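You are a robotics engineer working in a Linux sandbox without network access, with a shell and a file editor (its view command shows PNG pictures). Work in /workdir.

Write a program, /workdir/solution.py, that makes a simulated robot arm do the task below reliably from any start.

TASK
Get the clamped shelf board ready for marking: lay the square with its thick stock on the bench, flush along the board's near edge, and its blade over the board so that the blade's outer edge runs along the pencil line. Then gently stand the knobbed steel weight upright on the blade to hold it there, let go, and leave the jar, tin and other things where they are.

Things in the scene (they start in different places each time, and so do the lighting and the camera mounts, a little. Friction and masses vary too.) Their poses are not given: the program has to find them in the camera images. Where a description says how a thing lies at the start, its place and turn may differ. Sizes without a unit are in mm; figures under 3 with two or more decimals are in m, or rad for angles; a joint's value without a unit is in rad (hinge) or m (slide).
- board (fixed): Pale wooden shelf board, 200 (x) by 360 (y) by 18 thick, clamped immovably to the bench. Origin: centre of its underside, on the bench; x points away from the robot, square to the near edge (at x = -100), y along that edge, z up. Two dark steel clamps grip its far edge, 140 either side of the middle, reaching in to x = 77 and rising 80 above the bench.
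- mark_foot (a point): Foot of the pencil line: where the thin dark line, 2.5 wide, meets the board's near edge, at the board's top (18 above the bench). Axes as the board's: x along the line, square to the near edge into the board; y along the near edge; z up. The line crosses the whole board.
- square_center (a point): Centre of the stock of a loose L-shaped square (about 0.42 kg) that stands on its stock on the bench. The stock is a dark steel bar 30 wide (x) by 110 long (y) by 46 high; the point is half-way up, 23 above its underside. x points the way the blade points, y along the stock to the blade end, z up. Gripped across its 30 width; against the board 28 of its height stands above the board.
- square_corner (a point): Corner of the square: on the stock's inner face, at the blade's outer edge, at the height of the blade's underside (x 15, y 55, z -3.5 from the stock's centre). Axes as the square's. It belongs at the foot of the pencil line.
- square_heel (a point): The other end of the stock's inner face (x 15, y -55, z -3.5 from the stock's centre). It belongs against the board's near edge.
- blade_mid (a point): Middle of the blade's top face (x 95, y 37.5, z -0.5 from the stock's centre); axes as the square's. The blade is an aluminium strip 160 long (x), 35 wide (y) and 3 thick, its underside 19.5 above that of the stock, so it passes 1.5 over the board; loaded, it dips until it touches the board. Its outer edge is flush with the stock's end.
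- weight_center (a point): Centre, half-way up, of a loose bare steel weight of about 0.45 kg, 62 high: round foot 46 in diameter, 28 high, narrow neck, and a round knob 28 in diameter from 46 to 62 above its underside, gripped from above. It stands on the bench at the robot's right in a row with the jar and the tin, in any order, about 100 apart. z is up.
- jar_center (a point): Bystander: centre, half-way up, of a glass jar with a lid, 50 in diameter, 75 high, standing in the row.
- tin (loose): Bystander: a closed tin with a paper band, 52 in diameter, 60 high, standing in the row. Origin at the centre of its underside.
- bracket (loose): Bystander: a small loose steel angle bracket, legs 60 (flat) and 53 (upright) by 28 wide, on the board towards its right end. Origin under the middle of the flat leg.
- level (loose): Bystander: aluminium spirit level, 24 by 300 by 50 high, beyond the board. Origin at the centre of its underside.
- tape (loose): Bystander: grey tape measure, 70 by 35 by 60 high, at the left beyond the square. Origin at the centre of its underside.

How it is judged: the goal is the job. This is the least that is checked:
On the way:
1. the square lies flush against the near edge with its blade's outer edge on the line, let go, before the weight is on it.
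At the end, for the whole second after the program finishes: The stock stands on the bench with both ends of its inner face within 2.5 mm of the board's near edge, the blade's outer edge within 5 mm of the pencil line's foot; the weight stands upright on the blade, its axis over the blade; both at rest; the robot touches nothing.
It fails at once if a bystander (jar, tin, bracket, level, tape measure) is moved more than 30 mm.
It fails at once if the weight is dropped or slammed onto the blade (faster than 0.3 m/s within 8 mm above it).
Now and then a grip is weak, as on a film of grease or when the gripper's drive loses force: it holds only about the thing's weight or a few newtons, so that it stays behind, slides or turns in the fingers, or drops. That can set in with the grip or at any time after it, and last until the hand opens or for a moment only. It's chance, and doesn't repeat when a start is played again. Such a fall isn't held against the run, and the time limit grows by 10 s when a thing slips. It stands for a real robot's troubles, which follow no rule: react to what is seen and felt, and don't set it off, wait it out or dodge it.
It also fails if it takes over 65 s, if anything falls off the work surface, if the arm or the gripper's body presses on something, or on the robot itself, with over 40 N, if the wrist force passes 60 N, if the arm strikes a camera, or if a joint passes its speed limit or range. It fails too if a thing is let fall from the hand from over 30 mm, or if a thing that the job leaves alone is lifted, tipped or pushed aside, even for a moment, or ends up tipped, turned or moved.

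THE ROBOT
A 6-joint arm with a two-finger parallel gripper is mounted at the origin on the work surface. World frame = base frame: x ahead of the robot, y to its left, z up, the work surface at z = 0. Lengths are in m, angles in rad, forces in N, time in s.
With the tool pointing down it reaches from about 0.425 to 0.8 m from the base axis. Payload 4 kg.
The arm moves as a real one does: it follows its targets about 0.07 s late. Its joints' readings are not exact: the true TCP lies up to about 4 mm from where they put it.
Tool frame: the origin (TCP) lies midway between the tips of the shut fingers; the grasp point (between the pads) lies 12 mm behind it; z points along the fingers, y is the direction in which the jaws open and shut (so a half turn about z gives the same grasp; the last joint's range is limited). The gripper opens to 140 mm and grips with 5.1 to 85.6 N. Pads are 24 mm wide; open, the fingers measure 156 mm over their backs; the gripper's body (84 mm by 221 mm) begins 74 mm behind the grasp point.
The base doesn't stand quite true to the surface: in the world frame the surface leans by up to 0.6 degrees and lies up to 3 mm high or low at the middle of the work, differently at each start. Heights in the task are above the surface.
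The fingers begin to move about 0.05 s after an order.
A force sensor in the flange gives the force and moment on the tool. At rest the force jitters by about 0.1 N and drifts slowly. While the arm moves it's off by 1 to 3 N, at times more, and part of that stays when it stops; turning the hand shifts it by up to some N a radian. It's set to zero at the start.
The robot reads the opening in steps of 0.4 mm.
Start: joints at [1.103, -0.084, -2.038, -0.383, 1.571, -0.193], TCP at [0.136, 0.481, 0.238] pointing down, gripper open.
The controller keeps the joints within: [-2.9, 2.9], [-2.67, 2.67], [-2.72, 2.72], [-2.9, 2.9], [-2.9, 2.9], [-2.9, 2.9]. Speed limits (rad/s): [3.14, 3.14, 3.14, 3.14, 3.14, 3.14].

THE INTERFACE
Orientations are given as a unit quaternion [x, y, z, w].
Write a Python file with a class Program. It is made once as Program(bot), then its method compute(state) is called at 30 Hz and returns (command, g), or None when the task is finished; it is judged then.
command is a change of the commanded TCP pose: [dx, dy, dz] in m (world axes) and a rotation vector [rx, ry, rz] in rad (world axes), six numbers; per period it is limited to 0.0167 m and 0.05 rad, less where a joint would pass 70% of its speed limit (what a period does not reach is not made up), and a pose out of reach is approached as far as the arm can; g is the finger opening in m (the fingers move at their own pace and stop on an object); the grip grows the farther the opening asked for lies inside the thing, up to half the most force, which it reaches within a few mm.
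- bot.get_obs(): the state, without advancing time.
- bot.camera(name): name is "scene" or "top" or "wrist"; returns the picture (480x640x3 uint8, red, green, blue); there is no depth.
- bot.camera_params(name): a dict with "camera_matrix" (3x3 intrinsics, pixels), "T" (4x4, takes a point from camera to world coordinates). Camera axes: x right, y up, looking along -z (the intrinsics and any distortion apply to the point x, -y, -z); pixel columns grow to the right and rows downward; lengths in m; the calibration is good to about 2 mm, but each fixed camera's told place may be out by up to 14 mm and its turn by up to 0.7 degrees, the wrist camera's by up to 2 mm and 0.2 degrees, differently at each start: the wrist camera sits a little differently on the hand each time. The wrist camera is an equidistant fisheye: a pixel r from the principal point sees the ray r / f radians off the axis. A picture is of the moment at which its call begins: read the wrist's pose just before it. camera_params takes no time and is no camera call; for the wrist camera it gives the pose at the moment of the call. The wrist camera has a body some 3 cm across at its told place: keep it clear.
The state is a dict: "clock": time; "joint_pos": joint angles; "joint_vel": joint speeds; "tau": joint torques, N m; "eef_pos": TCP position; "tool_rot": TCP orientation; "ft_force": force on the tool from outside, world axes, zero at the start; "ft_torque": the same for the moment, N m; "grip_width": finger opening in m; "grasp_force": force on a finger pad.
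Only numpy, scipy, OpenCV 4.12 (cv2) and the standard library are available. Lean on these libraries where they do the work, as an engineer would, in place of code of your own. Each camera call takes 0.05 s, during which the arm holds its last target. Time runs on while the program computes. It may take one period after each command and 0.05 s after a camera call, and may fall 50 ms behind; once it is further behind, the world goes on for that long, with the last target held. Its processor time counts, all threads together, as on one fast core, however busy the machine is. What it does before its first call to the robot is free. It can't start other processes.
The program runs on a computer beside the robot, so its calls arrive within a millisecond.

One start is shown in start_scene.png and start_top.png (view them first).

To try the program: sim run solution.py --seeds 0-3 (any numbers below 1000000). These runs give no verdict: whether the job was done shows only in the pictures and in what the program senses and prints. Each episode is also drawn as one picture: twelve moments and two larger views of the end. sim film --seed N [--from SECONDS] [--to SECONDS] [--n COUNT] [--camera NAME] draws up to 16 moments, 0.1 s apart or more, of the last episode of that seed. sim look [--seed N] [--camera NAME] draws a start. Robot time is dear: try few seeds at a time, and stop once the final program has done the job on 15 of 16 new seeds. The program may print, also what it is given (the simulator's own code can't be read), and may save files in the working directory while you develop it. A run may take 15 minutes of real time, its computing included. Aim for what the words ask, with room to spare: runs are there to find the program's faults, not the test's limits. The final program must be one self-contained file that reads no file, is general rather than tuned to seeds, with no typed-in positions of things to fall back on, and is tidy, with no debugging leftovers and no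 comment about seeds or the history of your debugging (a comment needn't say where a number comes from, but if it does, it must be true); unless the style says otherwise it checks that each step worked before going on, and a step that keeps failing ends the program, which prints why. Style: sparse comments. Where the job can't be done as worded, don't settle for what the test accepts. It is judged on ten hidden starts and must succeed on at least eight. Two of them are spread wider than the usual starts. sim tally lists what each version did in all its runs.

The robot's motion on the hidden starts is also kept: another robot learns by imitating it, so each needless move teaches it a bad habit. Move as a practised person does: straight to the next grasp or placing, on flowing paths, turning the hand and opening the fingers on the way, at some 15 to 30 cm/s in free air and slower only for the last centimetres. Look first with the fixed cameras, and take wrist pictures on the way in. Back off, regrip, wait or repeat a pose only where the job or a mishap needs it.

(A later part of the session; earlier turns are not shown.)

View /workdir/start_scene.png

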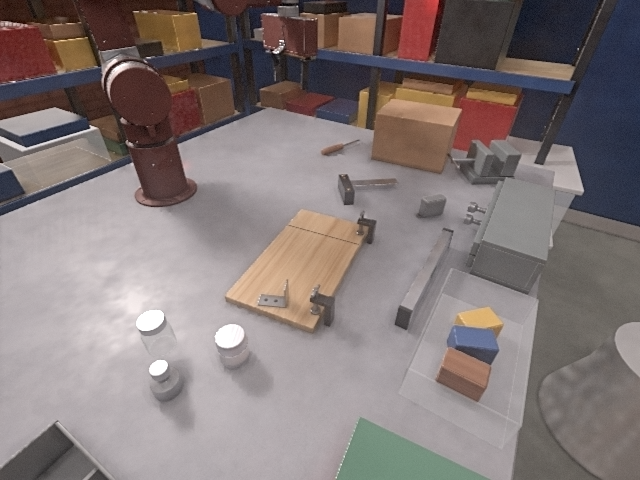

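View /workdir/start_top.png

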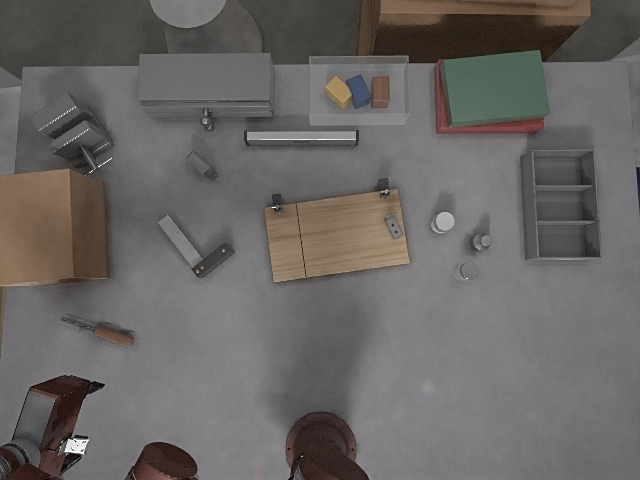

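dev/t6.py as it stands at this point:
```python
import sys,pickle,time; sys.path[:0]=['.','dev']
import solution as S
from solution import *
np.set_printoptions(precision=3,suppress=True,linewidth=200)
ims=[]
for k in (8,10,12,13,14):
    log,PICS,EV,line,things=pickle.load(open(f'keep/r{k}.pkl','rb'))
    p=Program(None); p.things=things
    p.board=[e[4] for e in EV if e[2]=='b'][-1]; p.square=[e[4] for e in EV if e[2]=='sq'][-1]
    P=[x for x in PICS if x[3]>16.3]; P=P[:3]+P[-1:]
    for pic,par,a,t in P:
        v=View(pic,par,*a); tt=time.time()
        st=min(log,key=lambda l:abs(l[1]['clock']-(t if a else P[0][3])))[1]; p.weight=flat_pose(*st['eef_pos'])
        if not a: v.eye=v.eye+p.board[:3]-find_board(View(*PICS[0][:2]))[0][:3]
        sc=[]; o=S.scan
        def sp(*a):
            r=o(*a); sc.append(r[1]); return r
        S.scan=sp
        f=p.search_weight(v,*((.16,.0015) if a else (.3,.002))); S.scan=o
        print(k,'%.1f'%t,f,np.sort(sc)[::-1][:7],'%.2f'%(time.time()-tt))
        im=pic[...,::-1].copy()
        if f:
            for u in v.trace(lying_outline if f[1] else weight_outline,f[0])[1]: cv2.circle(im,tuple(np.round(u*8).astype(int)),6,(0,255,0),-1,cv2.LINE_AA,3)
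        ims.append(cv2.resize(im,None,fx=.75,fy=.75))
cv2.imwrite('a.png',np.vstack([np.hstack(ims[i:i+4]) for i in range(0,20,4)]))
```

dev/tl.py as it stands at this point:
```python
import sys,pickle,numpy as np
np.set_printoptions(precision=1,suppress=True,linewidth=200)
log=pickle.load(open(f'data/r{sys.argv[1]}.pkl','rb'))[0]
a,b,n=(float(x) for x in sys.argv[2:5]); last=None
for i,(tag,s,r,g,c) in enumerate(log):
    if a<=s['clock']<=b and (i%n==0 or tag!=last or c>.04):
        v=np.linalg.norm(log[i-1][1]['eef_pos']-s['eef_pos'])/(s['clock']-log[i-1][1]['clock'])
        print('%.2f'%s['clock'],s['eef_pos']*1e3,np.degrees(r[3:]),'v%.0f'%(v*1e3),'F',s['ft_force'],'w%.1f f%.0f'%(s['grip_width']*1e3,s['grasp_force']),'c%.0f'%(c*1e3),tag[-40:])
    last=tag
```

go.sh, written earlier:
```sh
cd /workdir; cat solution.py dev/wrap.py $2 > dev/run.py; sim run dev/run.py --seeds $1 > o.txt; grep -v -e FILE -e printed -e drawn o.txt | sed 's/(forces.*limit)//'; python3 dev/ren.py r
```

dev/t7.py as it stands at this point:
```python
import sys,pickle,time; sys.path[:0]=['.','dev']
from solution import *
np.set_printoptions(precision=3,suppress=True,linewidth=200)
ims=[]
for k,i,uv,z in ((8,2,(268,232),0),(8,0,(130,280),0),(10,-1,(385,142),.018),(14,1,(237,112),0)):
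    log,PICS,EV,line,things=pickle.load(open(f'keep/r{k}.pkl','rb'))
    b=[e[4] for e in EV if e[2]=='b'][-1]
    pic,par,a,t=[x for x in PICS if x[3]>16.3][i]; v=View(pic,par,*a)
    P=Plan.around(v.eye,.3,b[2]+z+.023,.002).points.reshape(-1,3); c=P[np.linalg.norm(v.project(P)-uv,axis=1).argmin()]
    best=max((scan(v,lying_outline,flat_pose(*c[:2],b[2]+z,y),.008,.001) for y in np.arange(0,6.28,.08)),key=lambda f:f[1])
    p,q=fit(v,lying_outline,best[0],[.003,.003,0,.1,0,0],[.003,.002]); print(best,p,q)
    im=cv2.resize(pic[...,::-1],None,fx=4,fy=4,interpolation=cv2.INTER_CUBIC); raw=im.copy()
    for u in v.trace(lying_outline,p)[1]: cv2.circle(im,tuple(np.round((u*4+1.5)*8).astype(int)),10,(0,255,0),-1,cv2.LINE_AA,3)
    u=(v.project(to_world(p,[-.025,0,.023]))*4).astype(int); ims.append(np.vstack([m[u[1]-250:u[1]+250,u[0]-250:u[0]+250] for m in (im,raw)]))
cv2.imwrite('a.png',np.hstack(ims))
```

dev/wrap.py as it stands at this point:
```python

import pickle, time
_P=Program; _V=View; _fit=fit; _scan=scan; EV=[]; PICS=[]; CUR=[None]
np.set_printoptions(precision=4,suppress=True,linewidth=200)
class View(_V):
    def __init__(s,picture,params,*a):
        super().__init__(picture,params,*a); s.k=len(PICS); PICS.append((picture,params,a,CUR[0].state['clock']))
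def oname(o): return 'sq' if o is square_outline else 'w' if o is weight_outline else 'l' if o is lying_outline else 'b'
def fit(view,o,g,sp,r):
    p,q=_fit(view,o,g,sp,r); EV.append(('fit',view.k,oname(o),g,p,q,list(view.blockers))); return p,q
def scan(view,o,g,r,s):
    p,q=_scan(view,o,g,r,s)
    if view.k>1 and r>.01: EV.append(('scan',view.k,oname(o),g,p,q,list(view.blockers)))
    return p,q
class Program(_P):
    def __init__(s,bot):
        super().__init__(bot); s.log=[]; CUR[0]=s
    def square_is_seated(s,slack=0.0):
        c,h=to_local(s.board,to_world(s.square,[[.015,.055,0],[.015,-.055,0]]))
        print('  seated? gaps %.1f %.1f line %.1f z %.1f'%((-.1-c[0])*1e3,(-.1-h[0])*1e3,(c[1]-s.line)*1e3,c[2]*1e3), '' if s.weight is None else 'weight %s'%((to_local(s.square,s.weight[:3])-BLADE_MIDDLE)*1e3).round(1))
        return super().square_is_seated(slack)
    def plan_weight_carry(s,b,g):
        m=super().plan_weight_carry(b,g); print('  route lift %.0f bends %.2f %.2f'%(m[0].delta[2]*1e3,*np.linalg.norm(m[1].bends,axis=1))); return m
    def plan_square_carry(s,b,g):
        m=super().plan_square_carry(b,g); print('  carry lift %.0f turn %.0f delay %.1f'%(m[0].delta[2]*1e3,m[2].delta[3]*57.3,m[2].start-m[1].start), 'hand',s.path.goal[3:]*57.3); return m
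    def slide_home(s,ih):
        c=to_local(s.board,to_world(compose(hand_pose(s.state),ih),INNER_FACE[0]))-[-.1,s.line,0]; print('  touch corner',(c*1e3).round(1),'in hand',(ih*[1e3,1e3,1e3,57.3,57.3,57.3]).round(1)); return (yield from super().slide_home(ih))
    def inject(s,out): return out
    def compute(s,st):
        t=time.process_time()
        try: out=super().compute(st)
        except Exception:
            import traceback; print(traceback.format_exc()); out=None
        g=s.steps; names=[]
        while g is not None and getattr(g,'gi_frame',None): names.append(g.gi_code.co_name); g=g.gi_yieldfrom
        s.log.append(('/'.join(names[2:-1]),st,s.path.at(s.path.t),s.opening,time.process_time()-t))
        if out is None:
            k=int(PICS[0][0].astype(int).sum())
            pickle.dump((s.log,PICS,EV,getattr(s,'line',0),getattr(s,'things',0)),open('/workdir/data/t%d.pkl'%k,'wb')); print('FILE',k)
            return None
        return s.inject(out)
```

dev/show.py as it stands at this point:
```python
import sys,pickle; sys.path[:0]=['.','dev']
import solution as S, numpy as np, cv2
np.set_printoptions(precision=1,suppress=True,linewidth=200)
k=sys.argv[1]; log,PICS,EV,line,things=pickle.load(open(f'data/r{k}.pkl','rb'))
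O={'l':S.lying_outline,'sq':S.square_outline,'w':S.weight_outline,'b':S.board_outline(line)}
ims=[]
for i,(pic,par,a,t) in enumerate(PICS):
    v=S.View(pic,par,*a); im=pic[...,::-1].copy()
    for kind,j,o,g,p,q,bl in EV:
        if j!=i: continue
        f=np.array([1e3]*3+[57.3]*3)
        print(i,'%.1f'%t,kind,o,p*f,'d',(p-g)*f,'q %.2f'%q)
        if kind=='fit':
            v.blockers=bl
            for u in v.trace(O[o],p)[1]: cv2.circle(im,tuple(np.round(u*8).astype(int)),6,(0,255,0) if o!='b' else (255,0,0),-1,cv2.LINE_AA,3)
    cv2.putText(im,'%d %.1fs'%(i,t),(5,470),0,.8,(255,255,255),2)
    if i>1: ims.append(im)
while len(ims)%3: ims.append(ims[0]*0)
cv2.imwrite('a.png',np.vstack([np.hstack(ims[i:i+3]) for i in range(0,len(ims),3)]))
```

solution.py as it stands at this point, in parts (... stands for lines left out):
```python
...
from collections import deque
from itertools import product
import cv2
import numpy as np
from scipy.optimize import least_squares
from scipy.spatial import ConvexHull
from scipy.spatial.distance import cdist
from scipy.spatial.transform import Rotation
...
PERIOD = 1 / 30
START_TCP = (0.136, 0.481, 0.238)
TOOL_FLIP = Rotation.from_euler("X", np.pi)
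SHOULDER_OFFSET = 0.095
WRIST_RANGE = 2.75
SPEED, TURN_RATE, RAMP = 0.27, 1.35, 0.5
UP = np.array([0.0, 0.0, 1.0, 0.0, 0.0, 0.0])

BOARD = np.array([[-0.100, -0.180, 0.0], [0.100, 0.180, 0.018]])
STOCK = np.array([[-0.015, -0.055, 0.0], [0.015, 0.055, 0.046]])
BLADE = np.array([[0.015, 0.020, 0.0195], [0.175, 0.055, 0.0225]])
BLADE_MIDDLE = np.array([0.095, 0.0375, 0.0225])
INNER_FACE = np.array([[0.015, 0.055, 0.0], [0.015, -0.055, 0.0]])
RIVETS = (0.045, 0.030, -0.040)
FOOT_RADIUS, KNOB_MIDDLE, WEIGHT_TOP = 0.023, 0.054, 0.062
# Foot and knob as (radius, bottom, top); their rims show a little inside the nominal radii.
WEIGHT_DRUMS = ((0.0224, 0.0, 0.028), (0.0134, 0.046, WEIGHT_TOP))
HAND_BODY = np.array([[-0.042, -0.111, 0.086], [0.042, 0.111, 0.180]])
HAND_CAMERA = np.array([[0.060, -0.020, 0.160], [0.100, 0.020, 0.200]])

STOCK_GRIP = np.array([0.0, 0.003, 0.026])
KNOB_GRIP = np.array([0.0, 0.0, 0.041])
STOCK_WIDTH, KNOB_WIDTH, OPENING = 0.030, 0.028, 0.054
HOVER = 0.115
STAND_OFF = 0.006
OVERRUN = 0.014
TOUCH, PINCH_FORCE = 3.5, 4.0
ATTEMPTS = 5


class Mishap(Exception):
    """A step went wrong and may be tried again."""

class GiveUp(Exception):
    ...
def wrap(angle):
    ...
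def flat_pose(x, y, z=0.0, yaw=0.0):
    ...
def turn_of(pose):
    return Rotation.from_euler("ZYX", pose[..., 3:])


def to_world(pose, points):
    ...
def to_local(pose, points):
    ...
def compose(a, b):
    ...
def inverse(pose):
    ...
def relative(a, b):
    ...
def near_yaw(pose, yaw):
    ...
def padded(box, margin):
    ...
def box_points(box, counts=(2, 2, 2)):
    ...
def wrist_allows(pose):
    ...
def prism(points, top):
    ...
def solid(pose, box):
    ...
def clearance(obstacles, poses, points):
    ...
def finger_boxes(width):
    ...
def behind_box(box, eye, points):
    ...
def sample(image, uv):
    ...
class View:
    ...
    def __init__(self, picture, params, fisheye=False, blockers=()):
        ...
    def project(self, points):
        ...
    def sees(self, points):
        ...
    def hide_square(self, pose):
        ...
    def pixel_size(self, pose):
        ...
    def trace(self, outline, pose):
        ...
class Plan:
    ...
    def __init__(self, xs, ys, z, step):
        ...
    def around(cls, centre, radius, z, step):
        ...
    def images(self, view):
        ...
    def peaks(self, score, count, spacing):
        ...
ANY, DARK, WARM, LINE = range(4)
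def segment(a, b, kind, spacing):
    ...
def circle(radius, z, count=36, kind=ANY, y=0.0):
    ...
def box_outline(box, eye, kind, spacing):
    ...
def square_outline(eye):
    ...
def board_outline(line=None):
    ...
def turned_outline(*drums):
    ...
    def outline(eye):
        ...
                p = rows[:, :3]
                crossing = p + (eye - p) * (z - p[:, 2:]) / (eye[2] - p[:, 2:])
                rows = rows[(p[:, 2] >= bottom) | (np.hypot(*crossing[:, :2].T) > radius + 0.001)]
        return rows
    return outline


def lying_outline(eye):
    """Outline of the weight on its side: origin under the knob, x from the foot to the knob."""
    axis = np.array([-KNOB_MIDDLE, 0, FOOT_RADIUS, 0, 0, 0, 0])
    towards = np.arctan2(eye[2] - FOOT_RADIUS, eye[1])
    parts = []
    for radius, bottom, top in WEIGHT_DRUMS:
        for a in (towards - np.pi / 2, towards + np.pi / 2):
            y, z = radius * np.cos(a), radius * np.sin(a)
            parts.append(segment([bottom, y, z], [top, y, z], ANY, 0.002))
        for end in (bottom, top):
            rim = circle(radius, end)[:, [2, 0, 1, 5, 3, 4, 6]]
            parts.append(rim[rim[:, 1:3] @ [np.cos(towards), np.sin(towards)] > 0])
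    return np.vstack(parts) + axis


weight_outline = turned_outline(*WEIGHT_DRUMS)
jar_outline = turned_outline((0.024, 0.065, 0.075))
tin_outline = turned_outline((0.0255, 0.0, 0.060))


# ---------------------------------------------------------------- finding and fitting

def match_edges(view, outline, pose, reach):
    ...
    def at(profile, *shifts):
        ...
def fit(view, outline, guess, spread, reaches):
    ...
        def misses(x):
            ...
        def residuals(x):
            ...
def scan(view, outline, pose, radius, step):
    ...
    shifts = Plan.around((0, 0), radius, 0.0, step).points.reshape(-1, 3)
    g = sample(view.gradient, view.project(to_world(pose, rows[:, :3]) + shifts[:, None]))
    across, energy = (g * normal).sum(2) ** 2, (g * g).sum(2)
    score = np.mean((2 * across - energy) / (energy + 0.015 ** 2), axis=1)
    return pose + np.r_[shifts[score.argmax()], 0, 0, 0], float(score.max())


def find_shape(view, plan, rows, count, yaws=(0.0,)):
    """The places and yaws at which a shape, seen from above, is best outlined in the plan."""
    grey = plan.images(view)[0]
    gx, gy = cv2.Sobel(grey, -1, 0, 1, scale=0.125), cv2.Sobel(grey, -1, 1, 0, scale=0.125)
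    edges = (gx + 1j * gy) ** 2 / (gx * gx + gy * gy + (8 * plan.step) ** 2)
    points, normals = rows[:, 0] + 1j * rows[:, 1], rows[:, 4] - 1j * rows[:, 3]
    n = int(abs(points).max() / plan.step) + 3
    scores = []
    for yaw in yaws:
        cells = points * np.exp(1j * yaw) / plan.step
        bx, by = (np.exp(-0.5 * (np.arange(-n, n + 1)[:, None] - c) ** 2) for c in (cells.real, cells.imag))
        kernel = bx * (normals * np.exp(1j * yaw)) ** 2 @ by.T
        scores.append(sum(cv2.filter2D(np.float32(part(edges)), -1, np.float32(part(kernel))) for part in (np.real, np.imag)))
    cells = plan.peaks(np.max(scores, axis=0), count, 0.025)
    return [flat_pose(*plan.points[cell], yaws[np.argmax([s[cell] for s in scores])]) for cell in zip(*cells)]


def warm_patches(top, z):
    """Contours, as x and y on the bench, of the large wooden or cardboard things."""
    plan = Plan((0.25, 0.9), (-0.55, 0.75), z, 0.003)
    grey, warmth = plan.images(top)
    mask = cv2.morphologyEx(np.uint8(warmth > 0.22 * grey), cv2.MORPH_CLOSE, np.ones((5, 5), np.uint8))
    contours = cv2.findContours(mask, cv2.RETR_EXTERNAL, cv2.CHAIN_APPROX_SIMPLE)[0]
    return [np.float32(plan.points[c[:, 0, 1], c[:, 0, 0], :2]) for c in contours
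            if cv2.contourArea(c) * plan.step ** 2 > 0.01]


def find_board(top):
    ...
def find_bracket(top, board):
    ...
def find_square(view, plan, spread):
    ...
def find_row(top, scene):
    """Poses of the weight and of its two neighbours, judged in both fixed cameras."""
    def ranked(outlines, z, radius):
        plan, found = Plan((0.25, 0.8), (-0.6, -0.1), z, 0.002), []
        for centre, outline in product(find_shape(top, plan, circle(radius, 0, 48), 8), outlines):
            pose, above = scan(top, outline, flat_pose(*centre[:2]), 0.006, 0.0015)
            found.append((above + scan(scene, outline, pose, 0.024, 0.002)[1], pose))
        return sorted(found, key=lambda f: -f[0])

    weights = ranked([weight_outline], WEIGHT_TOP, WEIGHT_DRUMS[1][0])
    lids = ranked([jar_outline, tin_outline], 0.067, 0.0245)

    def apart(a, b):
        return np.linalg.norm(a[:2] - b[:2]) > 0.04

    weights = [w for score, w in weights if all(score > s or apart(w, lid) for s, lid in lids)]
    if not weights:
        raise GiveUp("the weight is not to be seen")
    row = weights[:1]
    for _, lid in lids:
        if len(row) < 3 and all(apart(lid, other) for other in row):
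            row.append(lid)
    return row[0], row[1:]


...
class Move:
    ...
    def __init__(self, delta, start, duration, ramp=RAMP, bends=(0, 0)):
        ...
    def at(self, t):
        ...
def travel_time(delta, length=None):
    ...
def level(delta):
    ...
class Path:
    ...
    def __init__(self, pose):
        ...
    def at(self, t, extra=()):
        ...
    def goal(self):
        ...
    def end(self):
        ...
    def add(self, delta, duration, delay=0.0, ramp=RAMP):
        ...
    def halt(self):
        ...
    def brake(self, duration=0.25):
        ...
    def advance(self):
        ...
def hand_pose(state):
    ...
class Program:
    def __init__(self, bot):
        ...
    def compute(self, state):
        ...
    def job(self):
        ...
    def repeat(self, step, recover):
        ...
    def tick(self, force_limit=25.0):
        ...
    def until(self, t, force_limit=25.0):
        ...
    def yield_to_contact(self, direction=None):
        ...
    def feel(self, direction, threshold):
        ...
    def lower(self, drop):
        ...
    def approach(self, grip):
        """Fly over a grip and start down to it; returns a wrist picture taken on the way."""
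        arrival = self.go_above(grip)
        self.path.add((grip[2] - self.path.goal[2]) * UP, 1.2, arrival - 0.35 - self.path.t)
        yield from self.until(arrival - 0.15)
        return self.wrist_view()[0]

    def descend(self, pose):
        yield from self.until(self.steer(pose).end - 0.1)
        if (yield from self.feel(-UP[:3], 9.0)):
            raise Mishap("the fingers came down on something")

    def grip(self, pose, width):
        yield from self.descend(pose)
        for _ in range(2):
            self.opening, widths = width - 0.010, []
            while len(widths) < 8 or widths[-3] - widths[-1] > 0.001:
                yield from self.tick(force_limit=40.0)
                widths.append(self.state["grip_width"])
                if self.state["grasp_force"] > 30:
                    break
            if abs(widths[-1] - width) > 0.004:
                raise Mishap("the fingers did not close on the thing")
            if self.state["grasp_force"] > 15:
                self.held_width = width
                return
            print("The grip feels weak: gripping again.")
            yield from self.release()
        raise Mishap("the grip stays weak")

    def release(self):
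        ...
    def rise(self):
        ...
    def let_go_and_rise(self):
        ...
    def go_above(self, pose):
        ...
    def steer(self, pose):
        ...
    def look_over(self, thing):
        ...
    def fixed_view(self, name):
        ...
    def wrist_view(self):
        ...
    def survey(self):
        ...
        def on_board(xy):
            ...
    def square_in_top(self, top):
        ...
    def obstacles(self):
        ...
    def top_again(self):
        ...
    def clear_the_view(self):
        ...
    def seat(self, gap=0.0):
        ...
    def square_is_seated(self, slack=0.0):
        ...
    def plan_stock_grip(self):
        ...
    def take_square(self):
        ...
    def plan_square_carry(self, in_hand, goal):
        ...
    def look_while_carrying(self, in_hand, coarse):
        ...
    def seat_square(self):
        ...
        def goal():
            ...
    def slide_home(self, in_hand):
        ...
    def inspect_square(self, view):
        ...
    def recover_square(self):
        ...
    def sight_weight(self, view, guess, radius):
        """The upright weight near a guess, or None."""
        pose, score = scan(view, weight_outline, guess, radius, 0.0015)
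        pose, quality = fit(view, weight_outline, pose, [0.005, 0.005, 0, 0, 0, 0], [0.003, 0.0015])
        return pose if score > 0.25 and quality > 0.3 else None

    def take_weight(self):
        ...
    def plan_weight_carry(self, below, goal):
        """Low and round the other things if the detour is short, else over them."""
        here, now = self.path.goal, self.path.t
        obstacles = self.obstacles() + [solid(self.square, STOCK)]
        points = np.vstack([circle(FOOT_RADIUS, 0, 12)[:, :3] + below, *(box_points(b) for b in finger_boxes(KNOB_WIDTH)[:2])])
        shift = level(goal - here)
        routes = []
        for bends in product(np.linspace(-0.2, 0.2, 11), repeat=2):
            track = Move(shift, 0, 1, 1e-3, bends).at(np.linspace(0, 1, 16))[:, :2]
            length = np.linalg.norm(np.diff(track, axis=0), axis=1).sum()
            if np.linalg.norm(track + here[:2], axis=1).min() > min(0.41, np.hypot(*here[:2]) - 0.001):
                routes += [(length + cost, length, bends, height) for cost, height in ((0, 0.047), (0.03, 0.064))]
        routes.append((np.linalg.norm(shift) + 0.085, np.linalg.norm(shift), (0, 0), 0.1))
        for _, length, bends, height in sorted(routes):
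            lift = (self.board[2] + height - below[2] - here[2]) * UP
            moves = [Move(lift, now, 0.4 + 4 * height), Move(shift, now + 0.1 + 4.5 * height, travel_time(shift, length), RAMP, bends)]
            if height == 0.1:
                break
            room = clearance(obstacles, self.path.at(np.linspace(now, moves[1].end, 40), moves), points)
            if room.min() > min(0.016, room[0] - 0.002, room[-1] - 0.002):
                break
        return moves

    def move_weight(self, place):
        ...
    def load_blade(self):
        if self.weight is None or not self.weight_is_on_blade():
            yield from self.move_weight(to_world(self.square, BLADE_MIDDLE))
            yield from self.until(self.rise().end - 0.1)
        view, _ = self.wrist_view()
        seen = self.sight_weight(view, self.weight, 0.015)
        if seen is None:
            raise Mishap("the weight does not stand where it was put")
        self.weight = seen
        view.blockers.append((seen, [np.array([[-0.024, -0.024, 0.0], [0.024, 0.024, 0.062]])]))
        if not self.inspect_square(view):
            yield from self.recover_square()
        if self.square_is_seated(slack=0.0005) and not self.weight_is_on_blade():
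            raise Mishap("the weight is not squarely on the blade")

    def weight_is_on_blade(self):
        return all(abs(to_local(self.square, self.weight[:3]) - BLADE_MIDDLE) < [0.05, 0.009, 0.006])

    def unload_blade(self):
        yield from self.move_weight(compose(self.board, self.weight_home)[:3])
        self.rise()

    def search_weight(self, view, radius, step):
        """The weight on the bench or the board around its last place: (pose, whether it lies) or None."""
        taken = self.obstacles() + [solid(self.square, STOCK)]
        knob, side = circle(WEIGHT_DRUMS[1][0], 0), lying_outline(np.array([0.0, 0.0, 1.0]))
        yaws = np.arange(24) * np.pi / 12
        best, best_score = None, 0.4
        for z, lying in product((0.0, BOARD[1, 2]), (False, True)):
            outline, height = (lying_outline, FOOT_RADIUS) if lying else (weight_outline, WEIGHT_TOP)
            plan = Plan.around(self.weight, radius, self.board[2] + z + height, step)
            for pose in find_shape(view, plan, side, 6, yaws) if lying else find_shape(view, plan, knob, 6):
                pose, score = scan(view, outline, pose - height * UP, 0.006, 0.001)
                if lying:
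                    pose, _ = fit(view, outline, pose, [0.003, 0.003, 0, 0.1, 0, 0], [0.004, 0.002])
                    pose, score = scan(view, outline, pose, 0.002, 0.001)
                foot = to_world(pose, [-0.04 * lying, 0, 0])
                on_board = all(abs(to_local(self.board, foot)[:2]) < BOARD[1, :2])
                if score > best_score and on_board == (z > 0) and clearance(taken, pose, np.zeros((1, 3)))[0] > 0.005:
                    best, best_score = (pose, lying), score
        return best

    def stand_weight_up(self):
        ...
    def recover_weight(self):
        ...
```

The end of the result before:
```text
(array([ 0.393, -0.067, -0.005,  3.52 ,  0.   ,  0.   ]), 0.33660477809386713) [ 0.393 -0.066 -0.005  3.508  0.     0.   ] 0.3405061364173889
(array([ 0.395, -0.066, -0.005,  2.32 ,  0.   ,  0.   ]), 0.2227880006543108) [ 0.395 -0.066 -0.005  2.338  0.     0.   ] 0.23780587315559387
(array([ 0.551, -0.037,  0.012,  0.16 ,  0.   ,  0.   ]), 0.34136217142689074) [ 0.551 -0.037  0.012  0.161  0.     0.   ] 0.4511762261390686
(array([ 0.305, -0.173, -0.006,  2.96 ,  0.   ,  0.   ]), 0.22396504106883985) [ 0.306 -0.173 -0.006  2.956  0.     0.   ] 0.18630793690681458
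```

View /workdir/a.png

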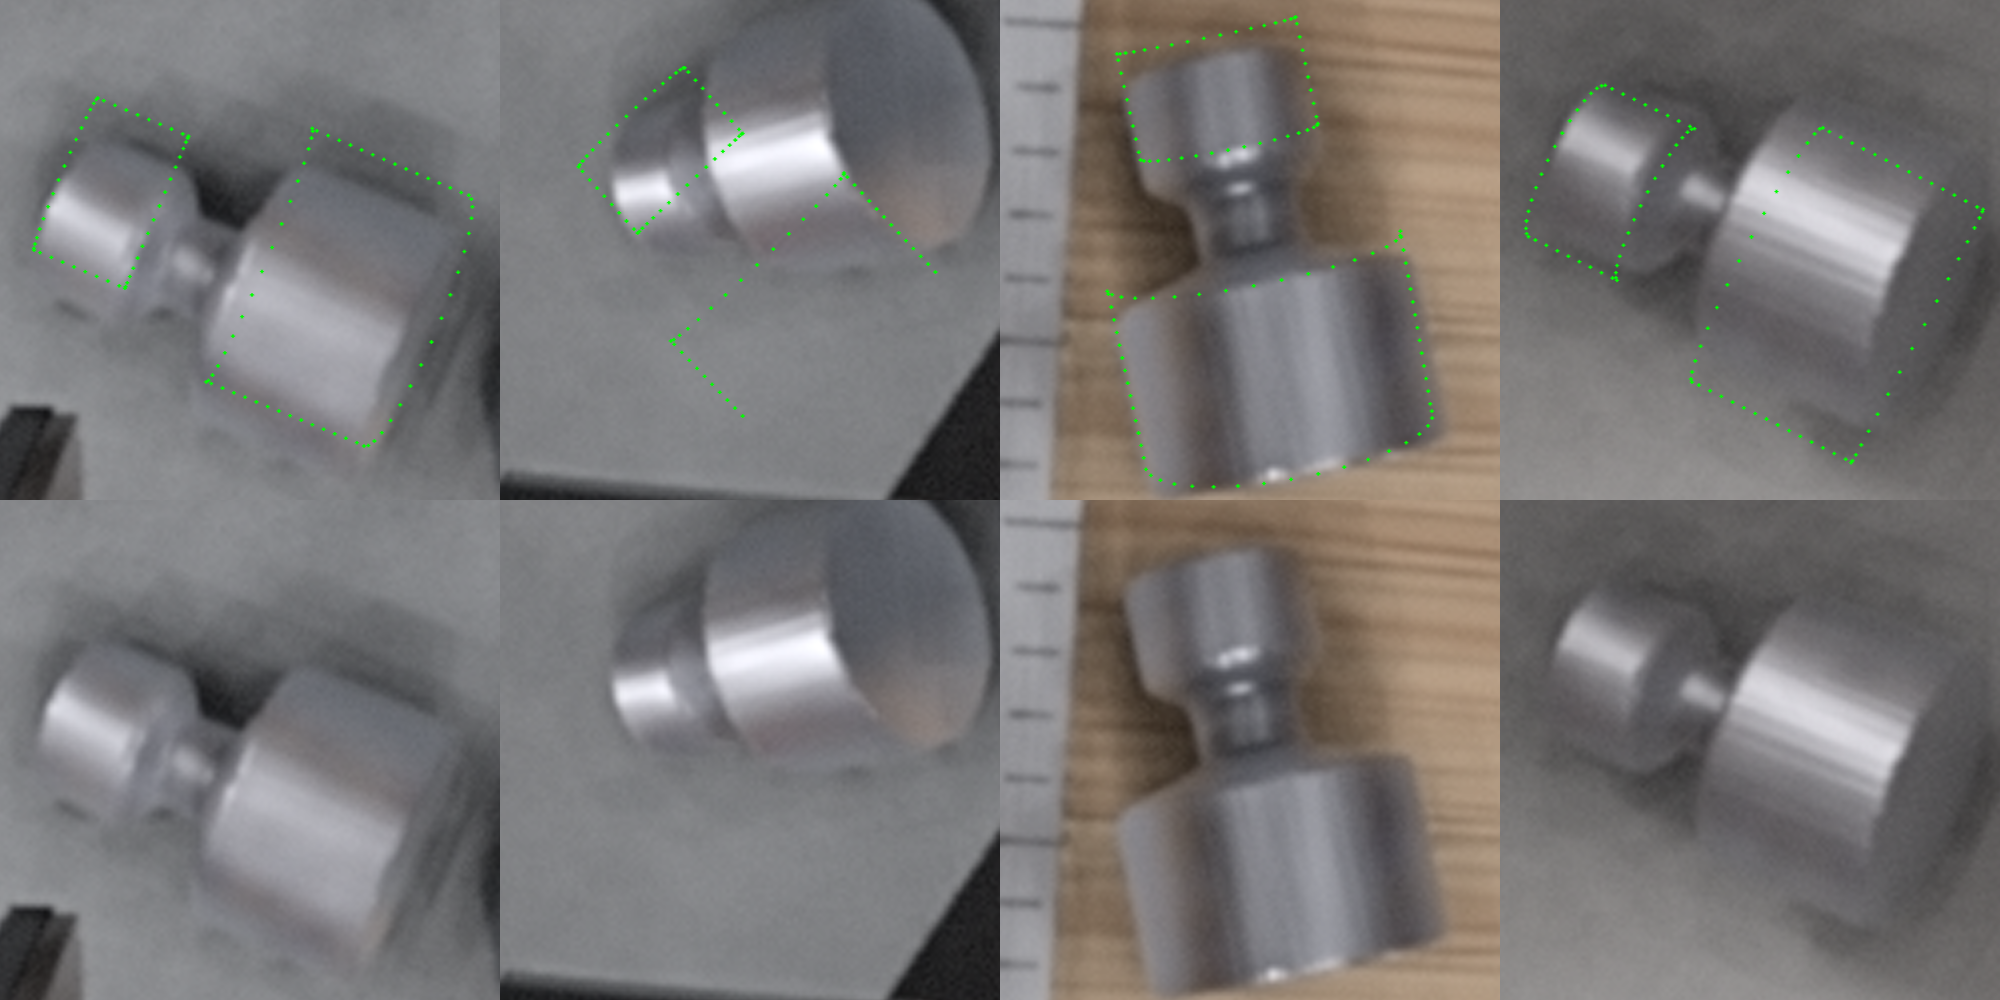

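```bash
cd /workdir; python3 - <<'E'
s=open('solution.py').read()
def between(a,b,new):
    global s
    i=s.index(a); j=s.index(b,i) if b else len(s); s=s[:i]+new+s[j:]
between("def lying_outline","weight_outline =",'''def lying_outline(eye):
    """Outline of the toppled weight: origin under the knob, x from the foot to the knob."""
    eye = to_local(TOPPLED, eye)
    towards = np.arctan2(eye[1], eye[0])
    parts = []
    for radius, bottom, top in WEIGHT_DRUMS:
        for a in (towards - np.pi / 2, towards + np.pi / 2):
            x, y = radius * np.cos(a), radius * np.sin(a)
            parts.append(segment([x, y, bottom], [x, y, top], ANY, 0.004)[::2])
        for end in (bottom, top):
            rim = circle(radius, end, 60)
            parts.append(rim[rim[:, :2] @ eye[:2] > 0])
    rows = np.vstack(parts)
    return np.c_[to_world(TOPPLED, rows[:, :3]), turn_of(TOPPLED).apply(rows[:, 3:6]), rows[:, 6]]


''')
s=s.replace("HAND_BODY = ","""# Toppled, it rests on the foot's shoulder and the knob's rim.
TOPPLED = np.array([-0.0522, 0.0, 0.0294, 0.0, np.pi / 2 + 0.259, 0.0])
HAND_BODY = """,1)
s=s.replace('''    return Rotation.from_euler("ZYX", pose[..., 3:])''','''    return Rotation.from_euler("ZYX", pose[..., 3:])''')
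open('solution.py','w').write(s)
E
sed -i 's/6.28,.08)),key/6.28,.08)),key/; s/y),.008,.001)/y),.014,.001)/' dev/t7.py; python3 dev/t7.py; cp a.png b.png; python3 dev/t6.py
```

View /workdir/b.png

```text
(array([ 0.396, -0.067, -0.005,  3.52 ,  0.   ,  0.   ]), 0.38063823958972276) [ 0.396 -0.067 -0.005  3.53   0.     0.   ] 0.4299336075782776
(array([ 0.411, -0.069, -0.005,  1.92 ,  0.   ,  0.   ]), 0.40659896333858736) [ 0.412 -0.069 -0.005  1.778  0.     0.   ] 0.23609605431556702
(array([ 0.545, -0.038,  0.012,  0.16 ,  0.   ,  0.   ]), 0.415476762825966) [ 0.545 -0.038  0.012  0.149  0.     0.   ] 0.6767882704734802
(array([ 0.307, -0.174, -0.006,  3.12 ,  0.   ,  0.   ]), 0.39019010362034473) [ 0.308 -0.172 -0.006  3.07   0.     0.   ] 0.41758614778518677
8 17.7 None [0.345 0.343 0.333 0.314 0.309 0.299 0.298] 0.42
8 19.5 (array([ 0.816, -0.141, -0.005,  3.146,  0.   ,  0.   ]), True) [0.654 0.634 0.615 0.606 0.605 0.598 0.591] 0.96
8 21.3 None [0.351 0.349 0.317 0.308 0.308 0.297 0.29 ] 0.43
8 32.4 None [0.36  0.335 0.317 0.309 0.308 0.305 0.291] 0.43
10 18.0 (array([ 0.512, -0.052,  0.012,  1.809,  0.   ,  0.   ]), True) [0.425 0.413 0.408 0.359 0.348 0.334 0.333] 0.43
10 19.8 (array([ 0.78 , -0.099, -0.006,  2.995,  0.   ,  0.   ]), True) [0.622 0.616 0.6   0.598 0.596 0.592 0.517] 0.96
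10 22.0 None [0.355 0.329 0.327 0.325 0.316 0.314 0.305] 0.41
10 31.9 None [0.367 0.359 0.34  0.339 0.332 0.32  0.316] 0.43
12 18.8 (array([ 0.565, -0.117,  0.017,  2.879,  0.   ,  0.   ]), True) [0.531 0.409 0.4   0.385 0.384 0.377 0.373] 0.42
12 19.7 (array([ 0.585, -0.189,  0.017,  0.   ,  0.   ,  0.   ]), False) [0.646 0.572 0.416 0.414 0.365 0.359 0.357] 0.42
12 21.5 (array([ 0.586, -0.188,  0.017,  0.   ,  0.   ,  0.   ]), False) [0.608 0.559 0.394 0.384 0.371 0.371 0.369] 0.44
12 27.1 (array([ 0.589, -0.186,  0.017,  0.   ,  0.   ,  0.   ]), False) [0.642 0.587 0.381 0.375 0.375 0.373 0.37 ] 0.41
13 17.6 (array([0.604, 0.013, 0.013, 0.   , 0.   , 0.   ]), False) [0.467 0.465 0.306 0.294 0.286 0.281 0.28 ] 0.43
13 18.0 (array([ 0.648, -0.015,  0.013,  1.484,  0.   ,  0.   ]), True) [0.5   0.483 0.456 0.45  0.314 0.299 0.295] 0.44
13 18.7 (array([0.603, 0.009, 0.013, 0.   , 0.   , 0.   ]), False) [0.543 0.538 0.295 0.275 0.262 0.253 0.25 ] 0.44
13 26.3 None [0.386 0.361 0.35  0.338 0.32  0.318 0.317] 0.45
14 17.6 (array([ 0.464, -0.083,  0.012,  3.223,  0.   ,  0.   ]), True) [0.428 0.422 0.422 0.421 0.374 0.36  0.356] 0.43
14 18.3 None [0.399 0.397 0.376 0.329 0.324 0.324 0.314] 0.40
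14 18.7 (array([ 0.308, -0.172, -0.006,  3.091,  0.   ,  0.   ]), True) [0.511 0.432 0.398 0.362 0.326 0.322 0.318] 0.41
14 21.7 None [0.023 0.019 0.004 0.    0.    0.    0.   ] 0.36
```

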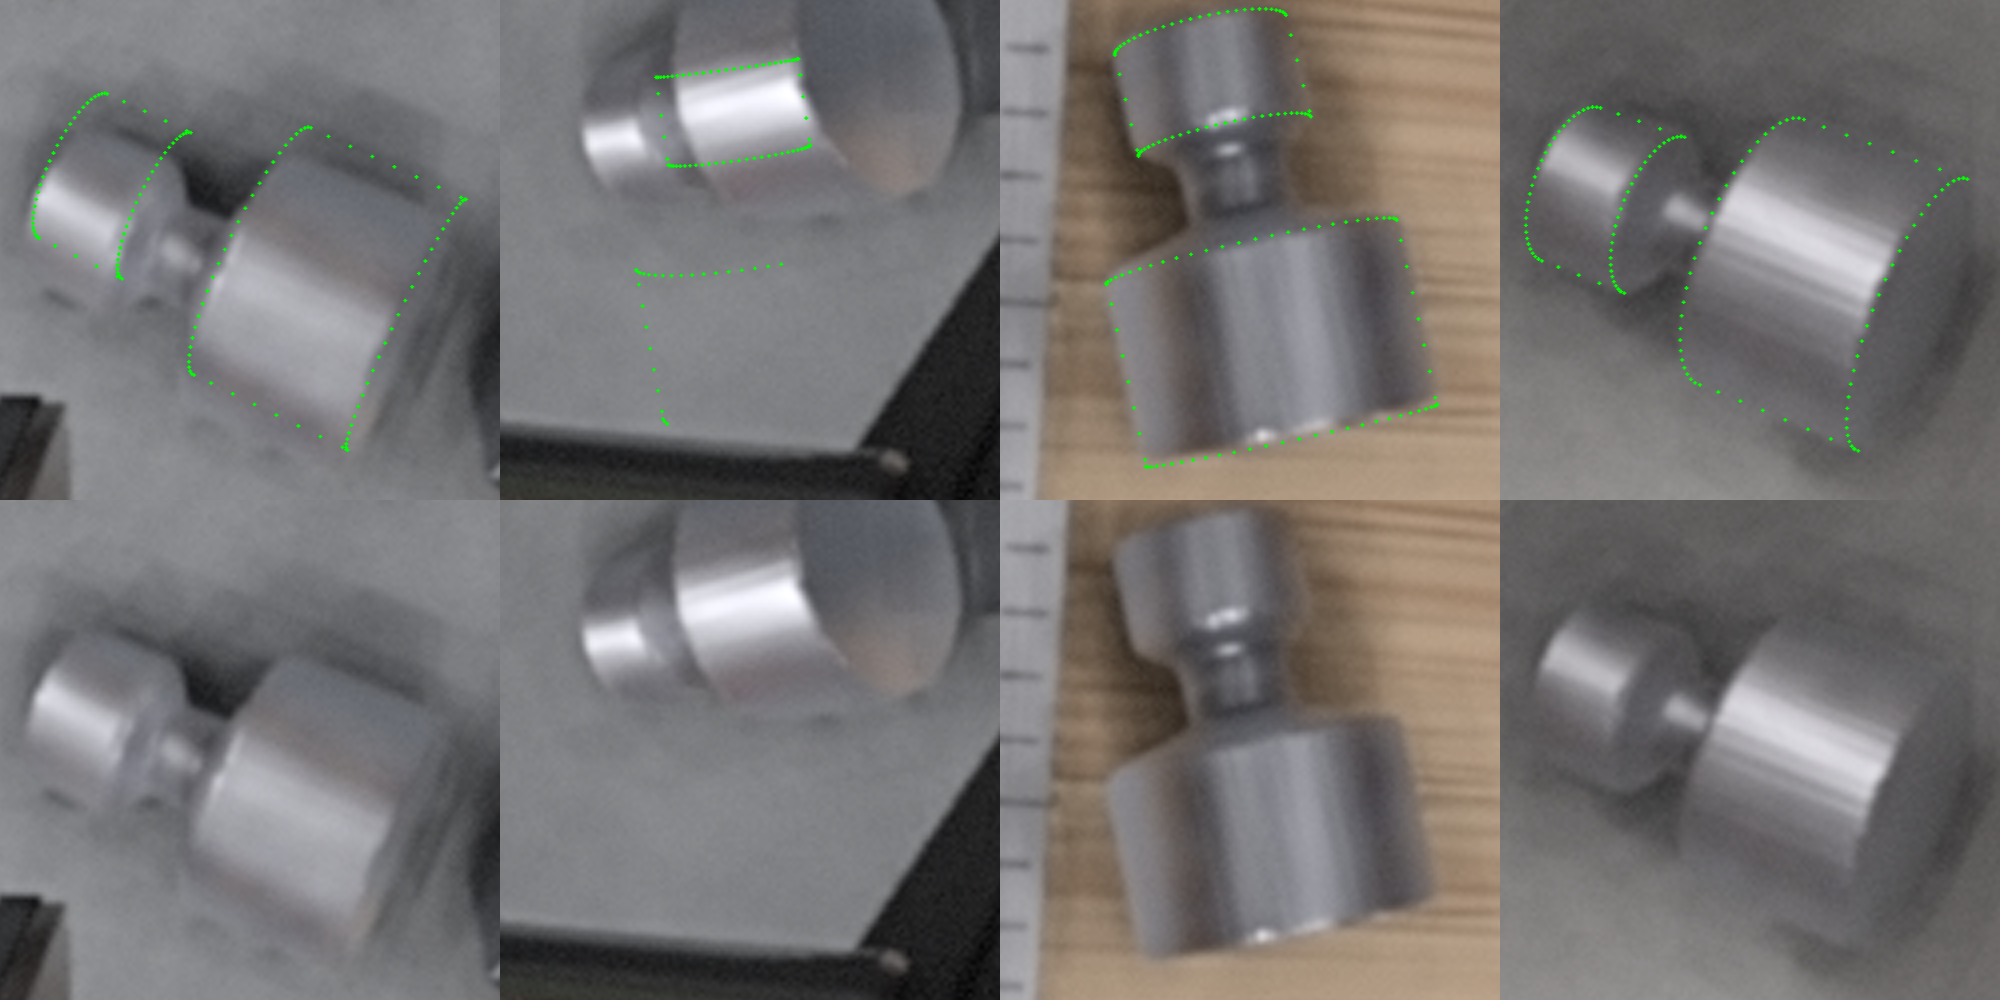

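```bash
cd /workdir; python3 - <<'E'
s=open('solution.py').read()
def rep(a,b,n=1):
    global s
    assert s.count(a)==n,(s.count(a),a)
    s=s.replace(a,b)
def between(a,b,new):
    global s
    i=s.index(a); j=s.index(b,i) if b else len(s); s=s[:i]+new+s[j:]
between("def lying_outline","weight_outline =","")
between("FOOT_RADIUS, KNOB_MIDDLE","HAND_BODY =","WEIGHT = np.array([[-0.023, -0.023, 0.0], [0.023, 0.023, 0.062]])\n")
rep("weight_outline = turned_outline(*WEIGHT_DRUMS)","# The weight's rims show a little inside their nominal radii.\nweight_outline = turned_outline((0.0224, 0.0, 0.028), (KNOB_RIM, 0.046, 0.062))")
rep("HAND_BODY = ","KNOB_RIM = 0.0134\nHAND_BODY = ")
between("def find_shape(","def warm_patches",'''def find_rings(view, plan, radius, count):
    """Centres of the best outlined level circles of this radius in the plan."""
    grey = plan.images(view)[0]
    gx, gy = cv2.Sobel(grey, -1, 0, 1, scale=0.125), cv2.Sobel(grey, -1, 1, 0, scale=0.125)
    energy = gx * gx + gy * gy + (8 * plan.step) ** 2
    n = int(radius / plan.step) + 3
    x, y = np.mgrid[-n:n + 1, -n:n + 1] * plan.step
    ring, twice = np.exp(-0.5 * ((np.hypot(x, y) - radius) / plan.step) ** 2), 2 * np.arctan2(y, x)
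    score = cv2.filter2D((gx * gx - gy * gy) / energy, -1, ring * np.cos(twice)) \\
        + cv2.filter2D(2 * gx * gy / energy, -1, ring * np.sin(twice))
    return plan.points[plan.peaks(score, count, 0.025)]


''')
rep("find_shape(top, plan, circle(radius, 0, 48), 8)","find_rings(top, plan, radius, 8)")
rep("WEIGHT_TOP, WEIGHT_DRUMS[1][0])","WEIGHT[1, 2], KNOB_RIM)")
rep("circle(FOOT_RADIUS, 0, 12)","circle(WEIGHT[1, 0], 0, 12)")
rep("[np.array([[-0.024, -0.024, 0.0], [0.024, 0.024, 0.062]])]","[WEIGHT]")
rep("TOUCH, PINCH_FORCE = 3.5, 4.0","TOUCH = 3.5")
rep('''    def descend(self, pose):
        yield from self.until(self.steer(pose).end - 0.1)
        if (yield from self.feel(-UP[:3], 9.0)):
            raise Mishap("the fingers came down on something")

    def grip(self, pose, width):
        yield from self.descend(pose)
''','''    def grip(self, pose, width):
        yield from self.until(self.steer(pose).end - 0.1)
        if (yield from self.feel(-UP[:3], 9.0)):
            raise Mishap("the fingers came down on something")
''')
rep("score > 0.25 and quality > 0.3","score > 0.3 and quality > 0.35")
between("    def search_weight",None,'''    def search_weight(self, view, radius, step, least_score):
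        """The upright weight on the bench or the board around its last place, or None."""
        others = self.obstacles() + [solid(self.square, STOCK)]
        best = None
        for height in (0.0, BOARD[1, 2]):
            z = self.board[2] + height
            for centre in find_rings(view, Plan.around(self.weight, radius, z + WEIGHT[1, 2], step), KNOB_RIM, 8):
                pose, score = scan(view, weight_outline, flat_pose(*centre[:2], z), 0.006, 0.001)
                on_board = all(abs(to_local(self.board, pose[:3])[:2]) < BOARD[1, :2])
                if score > least_score and on_board == (height > 0) and clearance(others, pose, np.zeros((1, 3)))[0] > 0:
                    best, least_score = pose, score
        return best

    def recover_weight(self):
        seen = self.search_weight((yield from self.look_over(self.weight)), 0.14, 0.001, 0.42)
        if seen is None:
            yield from self.clear_the_view()
            seen = self.search_weight(self.top_again(), 0.22, 0.002, 0.5)
        if seen is None:
            raise GiveUp("the weight is not to be seen upright; it may have toppled")
        self.weight = seen
''')
open('solution.py','w').write(s)
s=open('dev/wrap.py').read()
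s=s.replace(" 'l' if o is lying_outline else","")
s=s.replace("        if out is None:\n","        if s.held_width and st['grasp_force']<35: s.weak=getattr(s,'weak',[])+[(round(st['clock'],2),round(st['grasp_force'],1))]\n        if out is None:\n            if hasattr(s,'weak'): print('  WEAK',s.weak[:12],len(s.weak))\n")
open('dev/wrap.py','w').write(s)
s=open('dev/show.py').read()
s=s.replace("'l':S.lying_outline,","")
open('dev/show.py','w').write(s)
E
python3 dev/tl.py 6 2.9 4.2 1; bash dev/go.sh 15-22
```

```text
2.92 [533.8 392.4  37.5] [30.3  0.   0. ] v107 F [ 1.1 -1.5 -1.3] w54.0 f0 c0 seat_square/take_square/grip/feel
2.95 [533.8 392.3  34.4] [30.3  0.   0. ] v95 F [ 0.6 -1.4 -1.1] w54.0 f0 c0 seat_square/take_square/grip/feel
2.98 [533.8 392.1  31.7] [30.3  0.   0. ] v80 F [ 1.2 -2.2 -0.2] w54.0 f0 c0 seat_square/take_square/grip/feel
3.02 [533.8 392.   29.5] [30.3  0.   0. ] v66 F [ 1.3 -1.6 -0.4] w54.0 f0 c0 seat_square/take_square/grip/feel
3.05 [533.8 392.1  27.8] [30.3  0.   0. ] v52 F [ 1.5 -1.2 -0.1] w54.0 f0 c0 seat_square/take_square/grip/feel
3.08 [533.7 392.2  26.5] [30.3  0.   0. ] v39 F [ 1.6 -1.1 -0.4] w54.0 f0 c0 seat_square/take_square/grip/feel
3.12 [533.6 392.3  25.7] [30.3  0.   0. ] v25 F [ 1.5 -1.3 -0.1] w54.0 f0 c0 seat_square/take_square/grip/feel
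3.15 [533.8 392.3  25.3] [30.3  0.   0. ] v13 F [ 1.4 -1.   0.1] w54.0 f0 c0 seat_square/take_square/grip/feel
3.18 [534.  392.2  25.2] [30.3  0.   0. ] v7 F [ 1.5 -1.3  0.5] w54.0 f0 c0 seat_square/take_square/grip/feel
3.22 [534.2 392.3  25.4] [30.3  0.   0. ] v10 F [ 1.9 -1.7  0.7] w54.0 f0 c0 seat_square/take_square/grip
3.25 [534.4 392.5  25.7] [30.3  0.   0. ] v13 F [ 1.5 -1.3  0.5] w54.0 f0 c0 seat_square/take_square/grip
3.28 [534.5 392.7  26. ] [30.3  0.   0. ] v10 F [ 1.6 -1.5  0.7] w53.3 f0 c0 seat_square/take_square/grip
3.32 [534.6 392.8  26. ] [30.3  0.   0. ] v1 F [ 1.8 -1.4  0.3] w49.3 f0 c0 seat_square/take_square/grip
3.35 [534.5 392.6  25.9] [30.3  0.   0. ] v5 F [ 1.7 -1.4  0. ] w43.4 f0 c0 seat_square/take_square/grip
3.38 [534.5 392.5  25.8] [30.3  0.   0. ] v4 F [ 1.7 -1.9 -0. ] w36.9 f0 c0 seat_square/take_square/grip
3.42 [534.3 393.1  25.8] [30.3  0.   0. ] v19 F [-0.9  5.  -0.9] w29.9 f10 c0 seat_square/take_square/grip
3.45 [534.4 392.6  25.8] [30.3  0.   0. ] v16 F [ 2.5 -2.1 -0.8] w29.9 f43 c6 seat_square/until
3.48 [534.4 392.7  25.8] [30.3  0.   0. ] v2 F [ 1.7 -1.1 -1.6] w29.9 f43 c0 seat_square/until
3.52 [534.5 392.6  25.8] [30.3  0.   0. ] v2 F [ 2.  -1.6 -0.8] w29.9 f43 c0 seat_square/until
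3.55 [534.5 392.6  25.8] [30.3  0.   0. ] v0 F [ 2.3 -1.7 -0.9] w29.9 f43 c0 seat_square/until
3.58 [534.3 392.7  25.8] [30.3  0.   0. ] v6 F [ 1.2 -1.3 -0.2] w29.9 f43 c0 seat_square/until
3.62 [533.9 392.4  26. ] [30.3  0.   0. ] v14 F [ 1.8 -1.7 -2.3] w29.9 f18 c0 seat_square/until
3.65 [533.6 392.2  26.9] [30.3  0.   0. ] v29 F [ 1.3 -1.7 -3.3] w29.9 f14 c0 seat_square/until
3.68 [533.4 392.   28.8] [30.3  0.   0. ] v59 F [ 0.6 -1.2 -3.2] w29.9 f14 c0 seat_square/until
3.72 [533.3 392.   32. ] [30.3  0.   0. ] v94 F [ 1.  -1.6 -3.3] w29.9 f13 c1 seat_square/until
3.75 [533.5 391.9  36.2] [30.3  0.   0. ] v128 F [ 1.5 -2.9 -3. ] w29.9 f13 c0 seat_square/until
3.78 [533.7 392.1  41.5] [30.3 -0.   0. ] v159 F [ 0.7 -1.1 -2.2] w29.9 f13 c0 seat_square/until
3.82 [534.  392.2  47.6] [30.4 -0.   0. ] v182 F [ 1.4 -2.2 -0.9] w27.0 f0 c0 seat_square/until
3.85 [534.1 392.4  54.2] [30.4 -0.   0. ] v199 F [ 0.9 -0.9 -1.5] w23.7 f0 c0 let_go_and_rise/until
3.88 [534.3 392.5  61.2] [30.4 -0.   0. ] v210 F [ 1.4 -1.1 -0.6] w21.9 f0 c0 let_go_and_rise/until
3.92 [534.4 392.6  68.3] [30.4 -0.   0. ] v214 F [ 1.5 -0.6 -1. ] w20.8 f0 c0 let_go_and_rise/until
3.95 [534.8 392.7  75.5] [30.4 -0.   0. ] v216 F [ 2.4 -1.1 -0.4] w20.4 f0 c0 let_go_and_rise/until
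3.98 [535.3 392.9  82.4] [30.4 -0.   0. ] v206 F [ 1.1 -1.2  0.4] w20.1 f0 c0 let_go_and_rise/until
4.02 [536.  393.3  88.3] [30.4 -0.   0. ] v180 F [ 1.5 -2.1  1.3] w20.1 f0 c0 let_go_and_rise/until
4.05 [536.6 393.6  92.8] [30.4 -0.   0. ] v137 F [ 1.4 -1.5  2.6] w20.1 f0 c1 let_go_and_rise/until
4.08 [536.9 393.7  95.4] [30.4 -0.   0. ] v79 F [ 1.1 -1.6  3. ] w20.1 f0 c1 let_go_and_rise/until
4.12 [536.7 393.6  95.9] [30.4 -0.   0. ] v16 F [ 1.8 -1.3  2.3] w20.1 f0 c0 let_go_and_rise/release
4.15 [535.9 393.1  94.7] [30.4 -0.   0. ] v47 F [ 2.4 -1.2  0.5] w20.1 f0 c0 let_go_and_rise/release
4.18 [534.9 392.4  92.8] [30.4 -0.   0. ] v68 F [ 1.6 -1.3 -0.5] w20.8 f0 c0 let_go_and_rise/release
seed 15: ran (17.24 s, 0.21 s of it while the program computed)
  peaks : {'wrist_N': 18.6, 'joint_speed': 0.59}
      carry lift 55 turn 162 delay 0.0 hand [-79.8071   0.       0.    ]
      touch corner [-5.5  0.2 -1.7] in hand [ -3.9   0.1 -30.9 -89.9   0.   -0. ]
      seated? gaps 0.7 0.5 line -0.1 z 0.0 
      route lift 65 bends 0.00 0.04
      seated? gaps -0.2 -0.7 line -0.3 z 0.0 weight [ 0.9 -1.3 -0.7]
      seated? gaps -0.2 -0.7 line -0.3 z 0.0 weight [ 0.9 -1.3 -0.7]
    Done: the square is on the line with the weight on its blade.
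      WEAK [(12.59, 31.2)] 1
seed 16: ran (16.84 s, 0.24 s of it while the program computed)
  peaks : {'wrist_N': 15.95, 'joint_speed': 0.24}
      carry lift 55 turn 17 delay 0.0 hand [70.6463  0.      0.    ]
      touch corner [-5.2 -0.  -1.7] in hand [ -3.4  -1.6 -28.6 -90.    0.    0. ]
      seated? gaps 0.6 0.7 line 0.2 z 0.0 
      route lift 64 bends 0.00 0.00
      seated? gaps 0.3 0.2 line 0.1 z 0.0 weight [ 2.5 -0.4 -0.3]
      seated? gaps 0.3 0.2 line 0.1 z 0.0 weight [ 2.5 -0.4 -0.3]
    Done: the square is on the line with the weight on its blade.
seed 17: ran (20.24 s, 0.34 s of it while the program computed)
  peaks : {'wrist_N': 18.09, 'joint_speed': 0.51}
      carry lift 56 turn 70 delay 0.0 hand [17.1715  0.      0.    ]
    3.5 s: the load slipped out of the fingers.
      carry lift 56 turn 70 delay 0.0 hand [17.0618  0.      0.    ]
      touch corner [-4.8  0.1 -1.6] in hand [ -3.3  -1.6 -28.  -90.1   0.   -0. ]
      seated? gaps 1.2 1.2 line -0.2 z 0.0 
      route lift 101 bends 0.00 0.00
      seated? gaps 0.1 -0.7 line -0.9 z 0.0 weight [ 3.1 -2.4 -1.8]
      seated? gaps 0.1 -0.7 line -0.9 z 0.0 weight [ 3.1 -2.4 -1.8]
    Done: the square is on the line with the weight on its blade.
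      WEAK [(3.28, 23.1), (3.32, 18.1), (3.35, 17.1), (3.38, 16.9), (3.42, 16.8), (3.45, 16.8), (3.48, 0.0)] 7
seed 18: ran (17.64 s, 0.24 s of it while the program computed)
  peaks : {'wrist_N': 14.46, 'joint_speed': 0.54}
      carry lift 56 turn 164 delay 0.0 hand [-80.8881   0.       0.    ]
      touch corner [-4.9  0.1 -5.5] in hand [ -4.6  -2.2 -32.1 -90.1   0.    0. ]
      seated? gaps 0.8 1.2 line 1.4 z 0.0 
      route lift 48 bends 0.12 0.04
      seated? gaps -0.1 -0.2 line 0.9 z 0.0 weight [ 3.5 -1.5 -0.1]
      seated? gaps -0.1 -0.2 line 0.9 z 0.0 weight [ 3.5 -1.5 -0.1]
    Done: the square is on the line with the weight on its blade.
seed 19: ran (17.3 s, 0.3 s of it while the program computed)
  peaks : {'wrist_N': 16.78, 'joint_speed': 0.36}
      carry lift 56 turn -38 delay 0.0 hand [120.8607   0.       0.    ]
      touch corner [-4.8  0.2 -2.2] in hand [ -3.6  -0.8 -29.4 -90.1   0.   -0. ]
      seated? gaps 0.6 0.9 line 0.2 z 0.0 
      route lift 48 bends 0.20 0.00
      seated? gaps -0.6 -0.9 line 0.3 z 0.0 weight [ 2.2 -1.1  0.2]
      seated? gaps -0.6 -0.9 line 0.3 z 0.0 weight [ 2.2 -1.1  0.2]
    Done: the square is on the line with the weight on its blade.
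seed 20: ran (17.43 s, 0.2 s of it while the program computed)
  peaks : {'wrist_N': 21.38, 'joint_speed': 0.41}
      carry lift 80 turn -55 delay 0.0 hand [145.7566   0.       0.    ]
      touch corner [-4.5 -0.2 -3.2] in hand [ -3.8  -1.9 -28.9 -89.9  -0.   -0. ]
      seated? gaps 0.4 1.3 line 1.2 z 0.0 
      route lift 65 bends 0.04 0.08
      seated? gaps 0.2 0.3 line 0.4 z 0.0 weight [ 3.  -0.3  0.2]
      seated? gaps 0.2 0.3 line 0.4 z 0.0 weight [ 3.  -0.3  0.2]
    Done: the square is on the line with the weight on its blade.
seed 21: ran (17.19 s, 0.23 s of it while the program computed)
  peaks : {'wrist_N': 23.38, 'joint_speed': 0.53}
      carry lift 81 turn 126 delay 0.0 hand [-43.0985  17.19     0.    ]
      touch corner [-4.9  0.3 -0.2] in hand [  4.4  -1.8 -31.2 -90.   -0.   17.2]
      seated? gaps 0.5 0.3 line 0.0 z 0.0 
      route lift 48 bends 0.12 0.04
      seated? gaps -0.4 -1.0 line 0.7 z 0.0 weight [ 3.4 -1.3 -0.7]
      seated? gaps -0.4 -1.0 line 0.7 z 0.0 weight [ 3.4 -1.3 -0.7]
    Done: the square is on the line with the weight on its blade.
seed 22: ran (16.6 s, 0.23 s of it while the program computed)
  peaks : {'wrist_N': 11.18, 'joint_speed': 0.54}
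      carry lift 81 turn -66 delay 0.0 hand [158.4101   0.       0.    ]
      touch corner [-4.9 -0.4  0.2] in hand [ -3.5  -2.3 -27.7 -89.4  -0.    0. ]
      seated? gaps 0.7 0.3 line 0.2 z 0.0 
      route lift 47 bends 0.08 0.04
      seated? gaps 0.4 0.0 line 0.4 z 0.0 weight [ 3.9 -0.4 -0.8]
      seated? gaps 0.4 0.0 line 0.4 z 0.0 weight [ 3.9 -0.4 -0.8]
    Done: the square is on the line with the weight on its blade.
8 run
```

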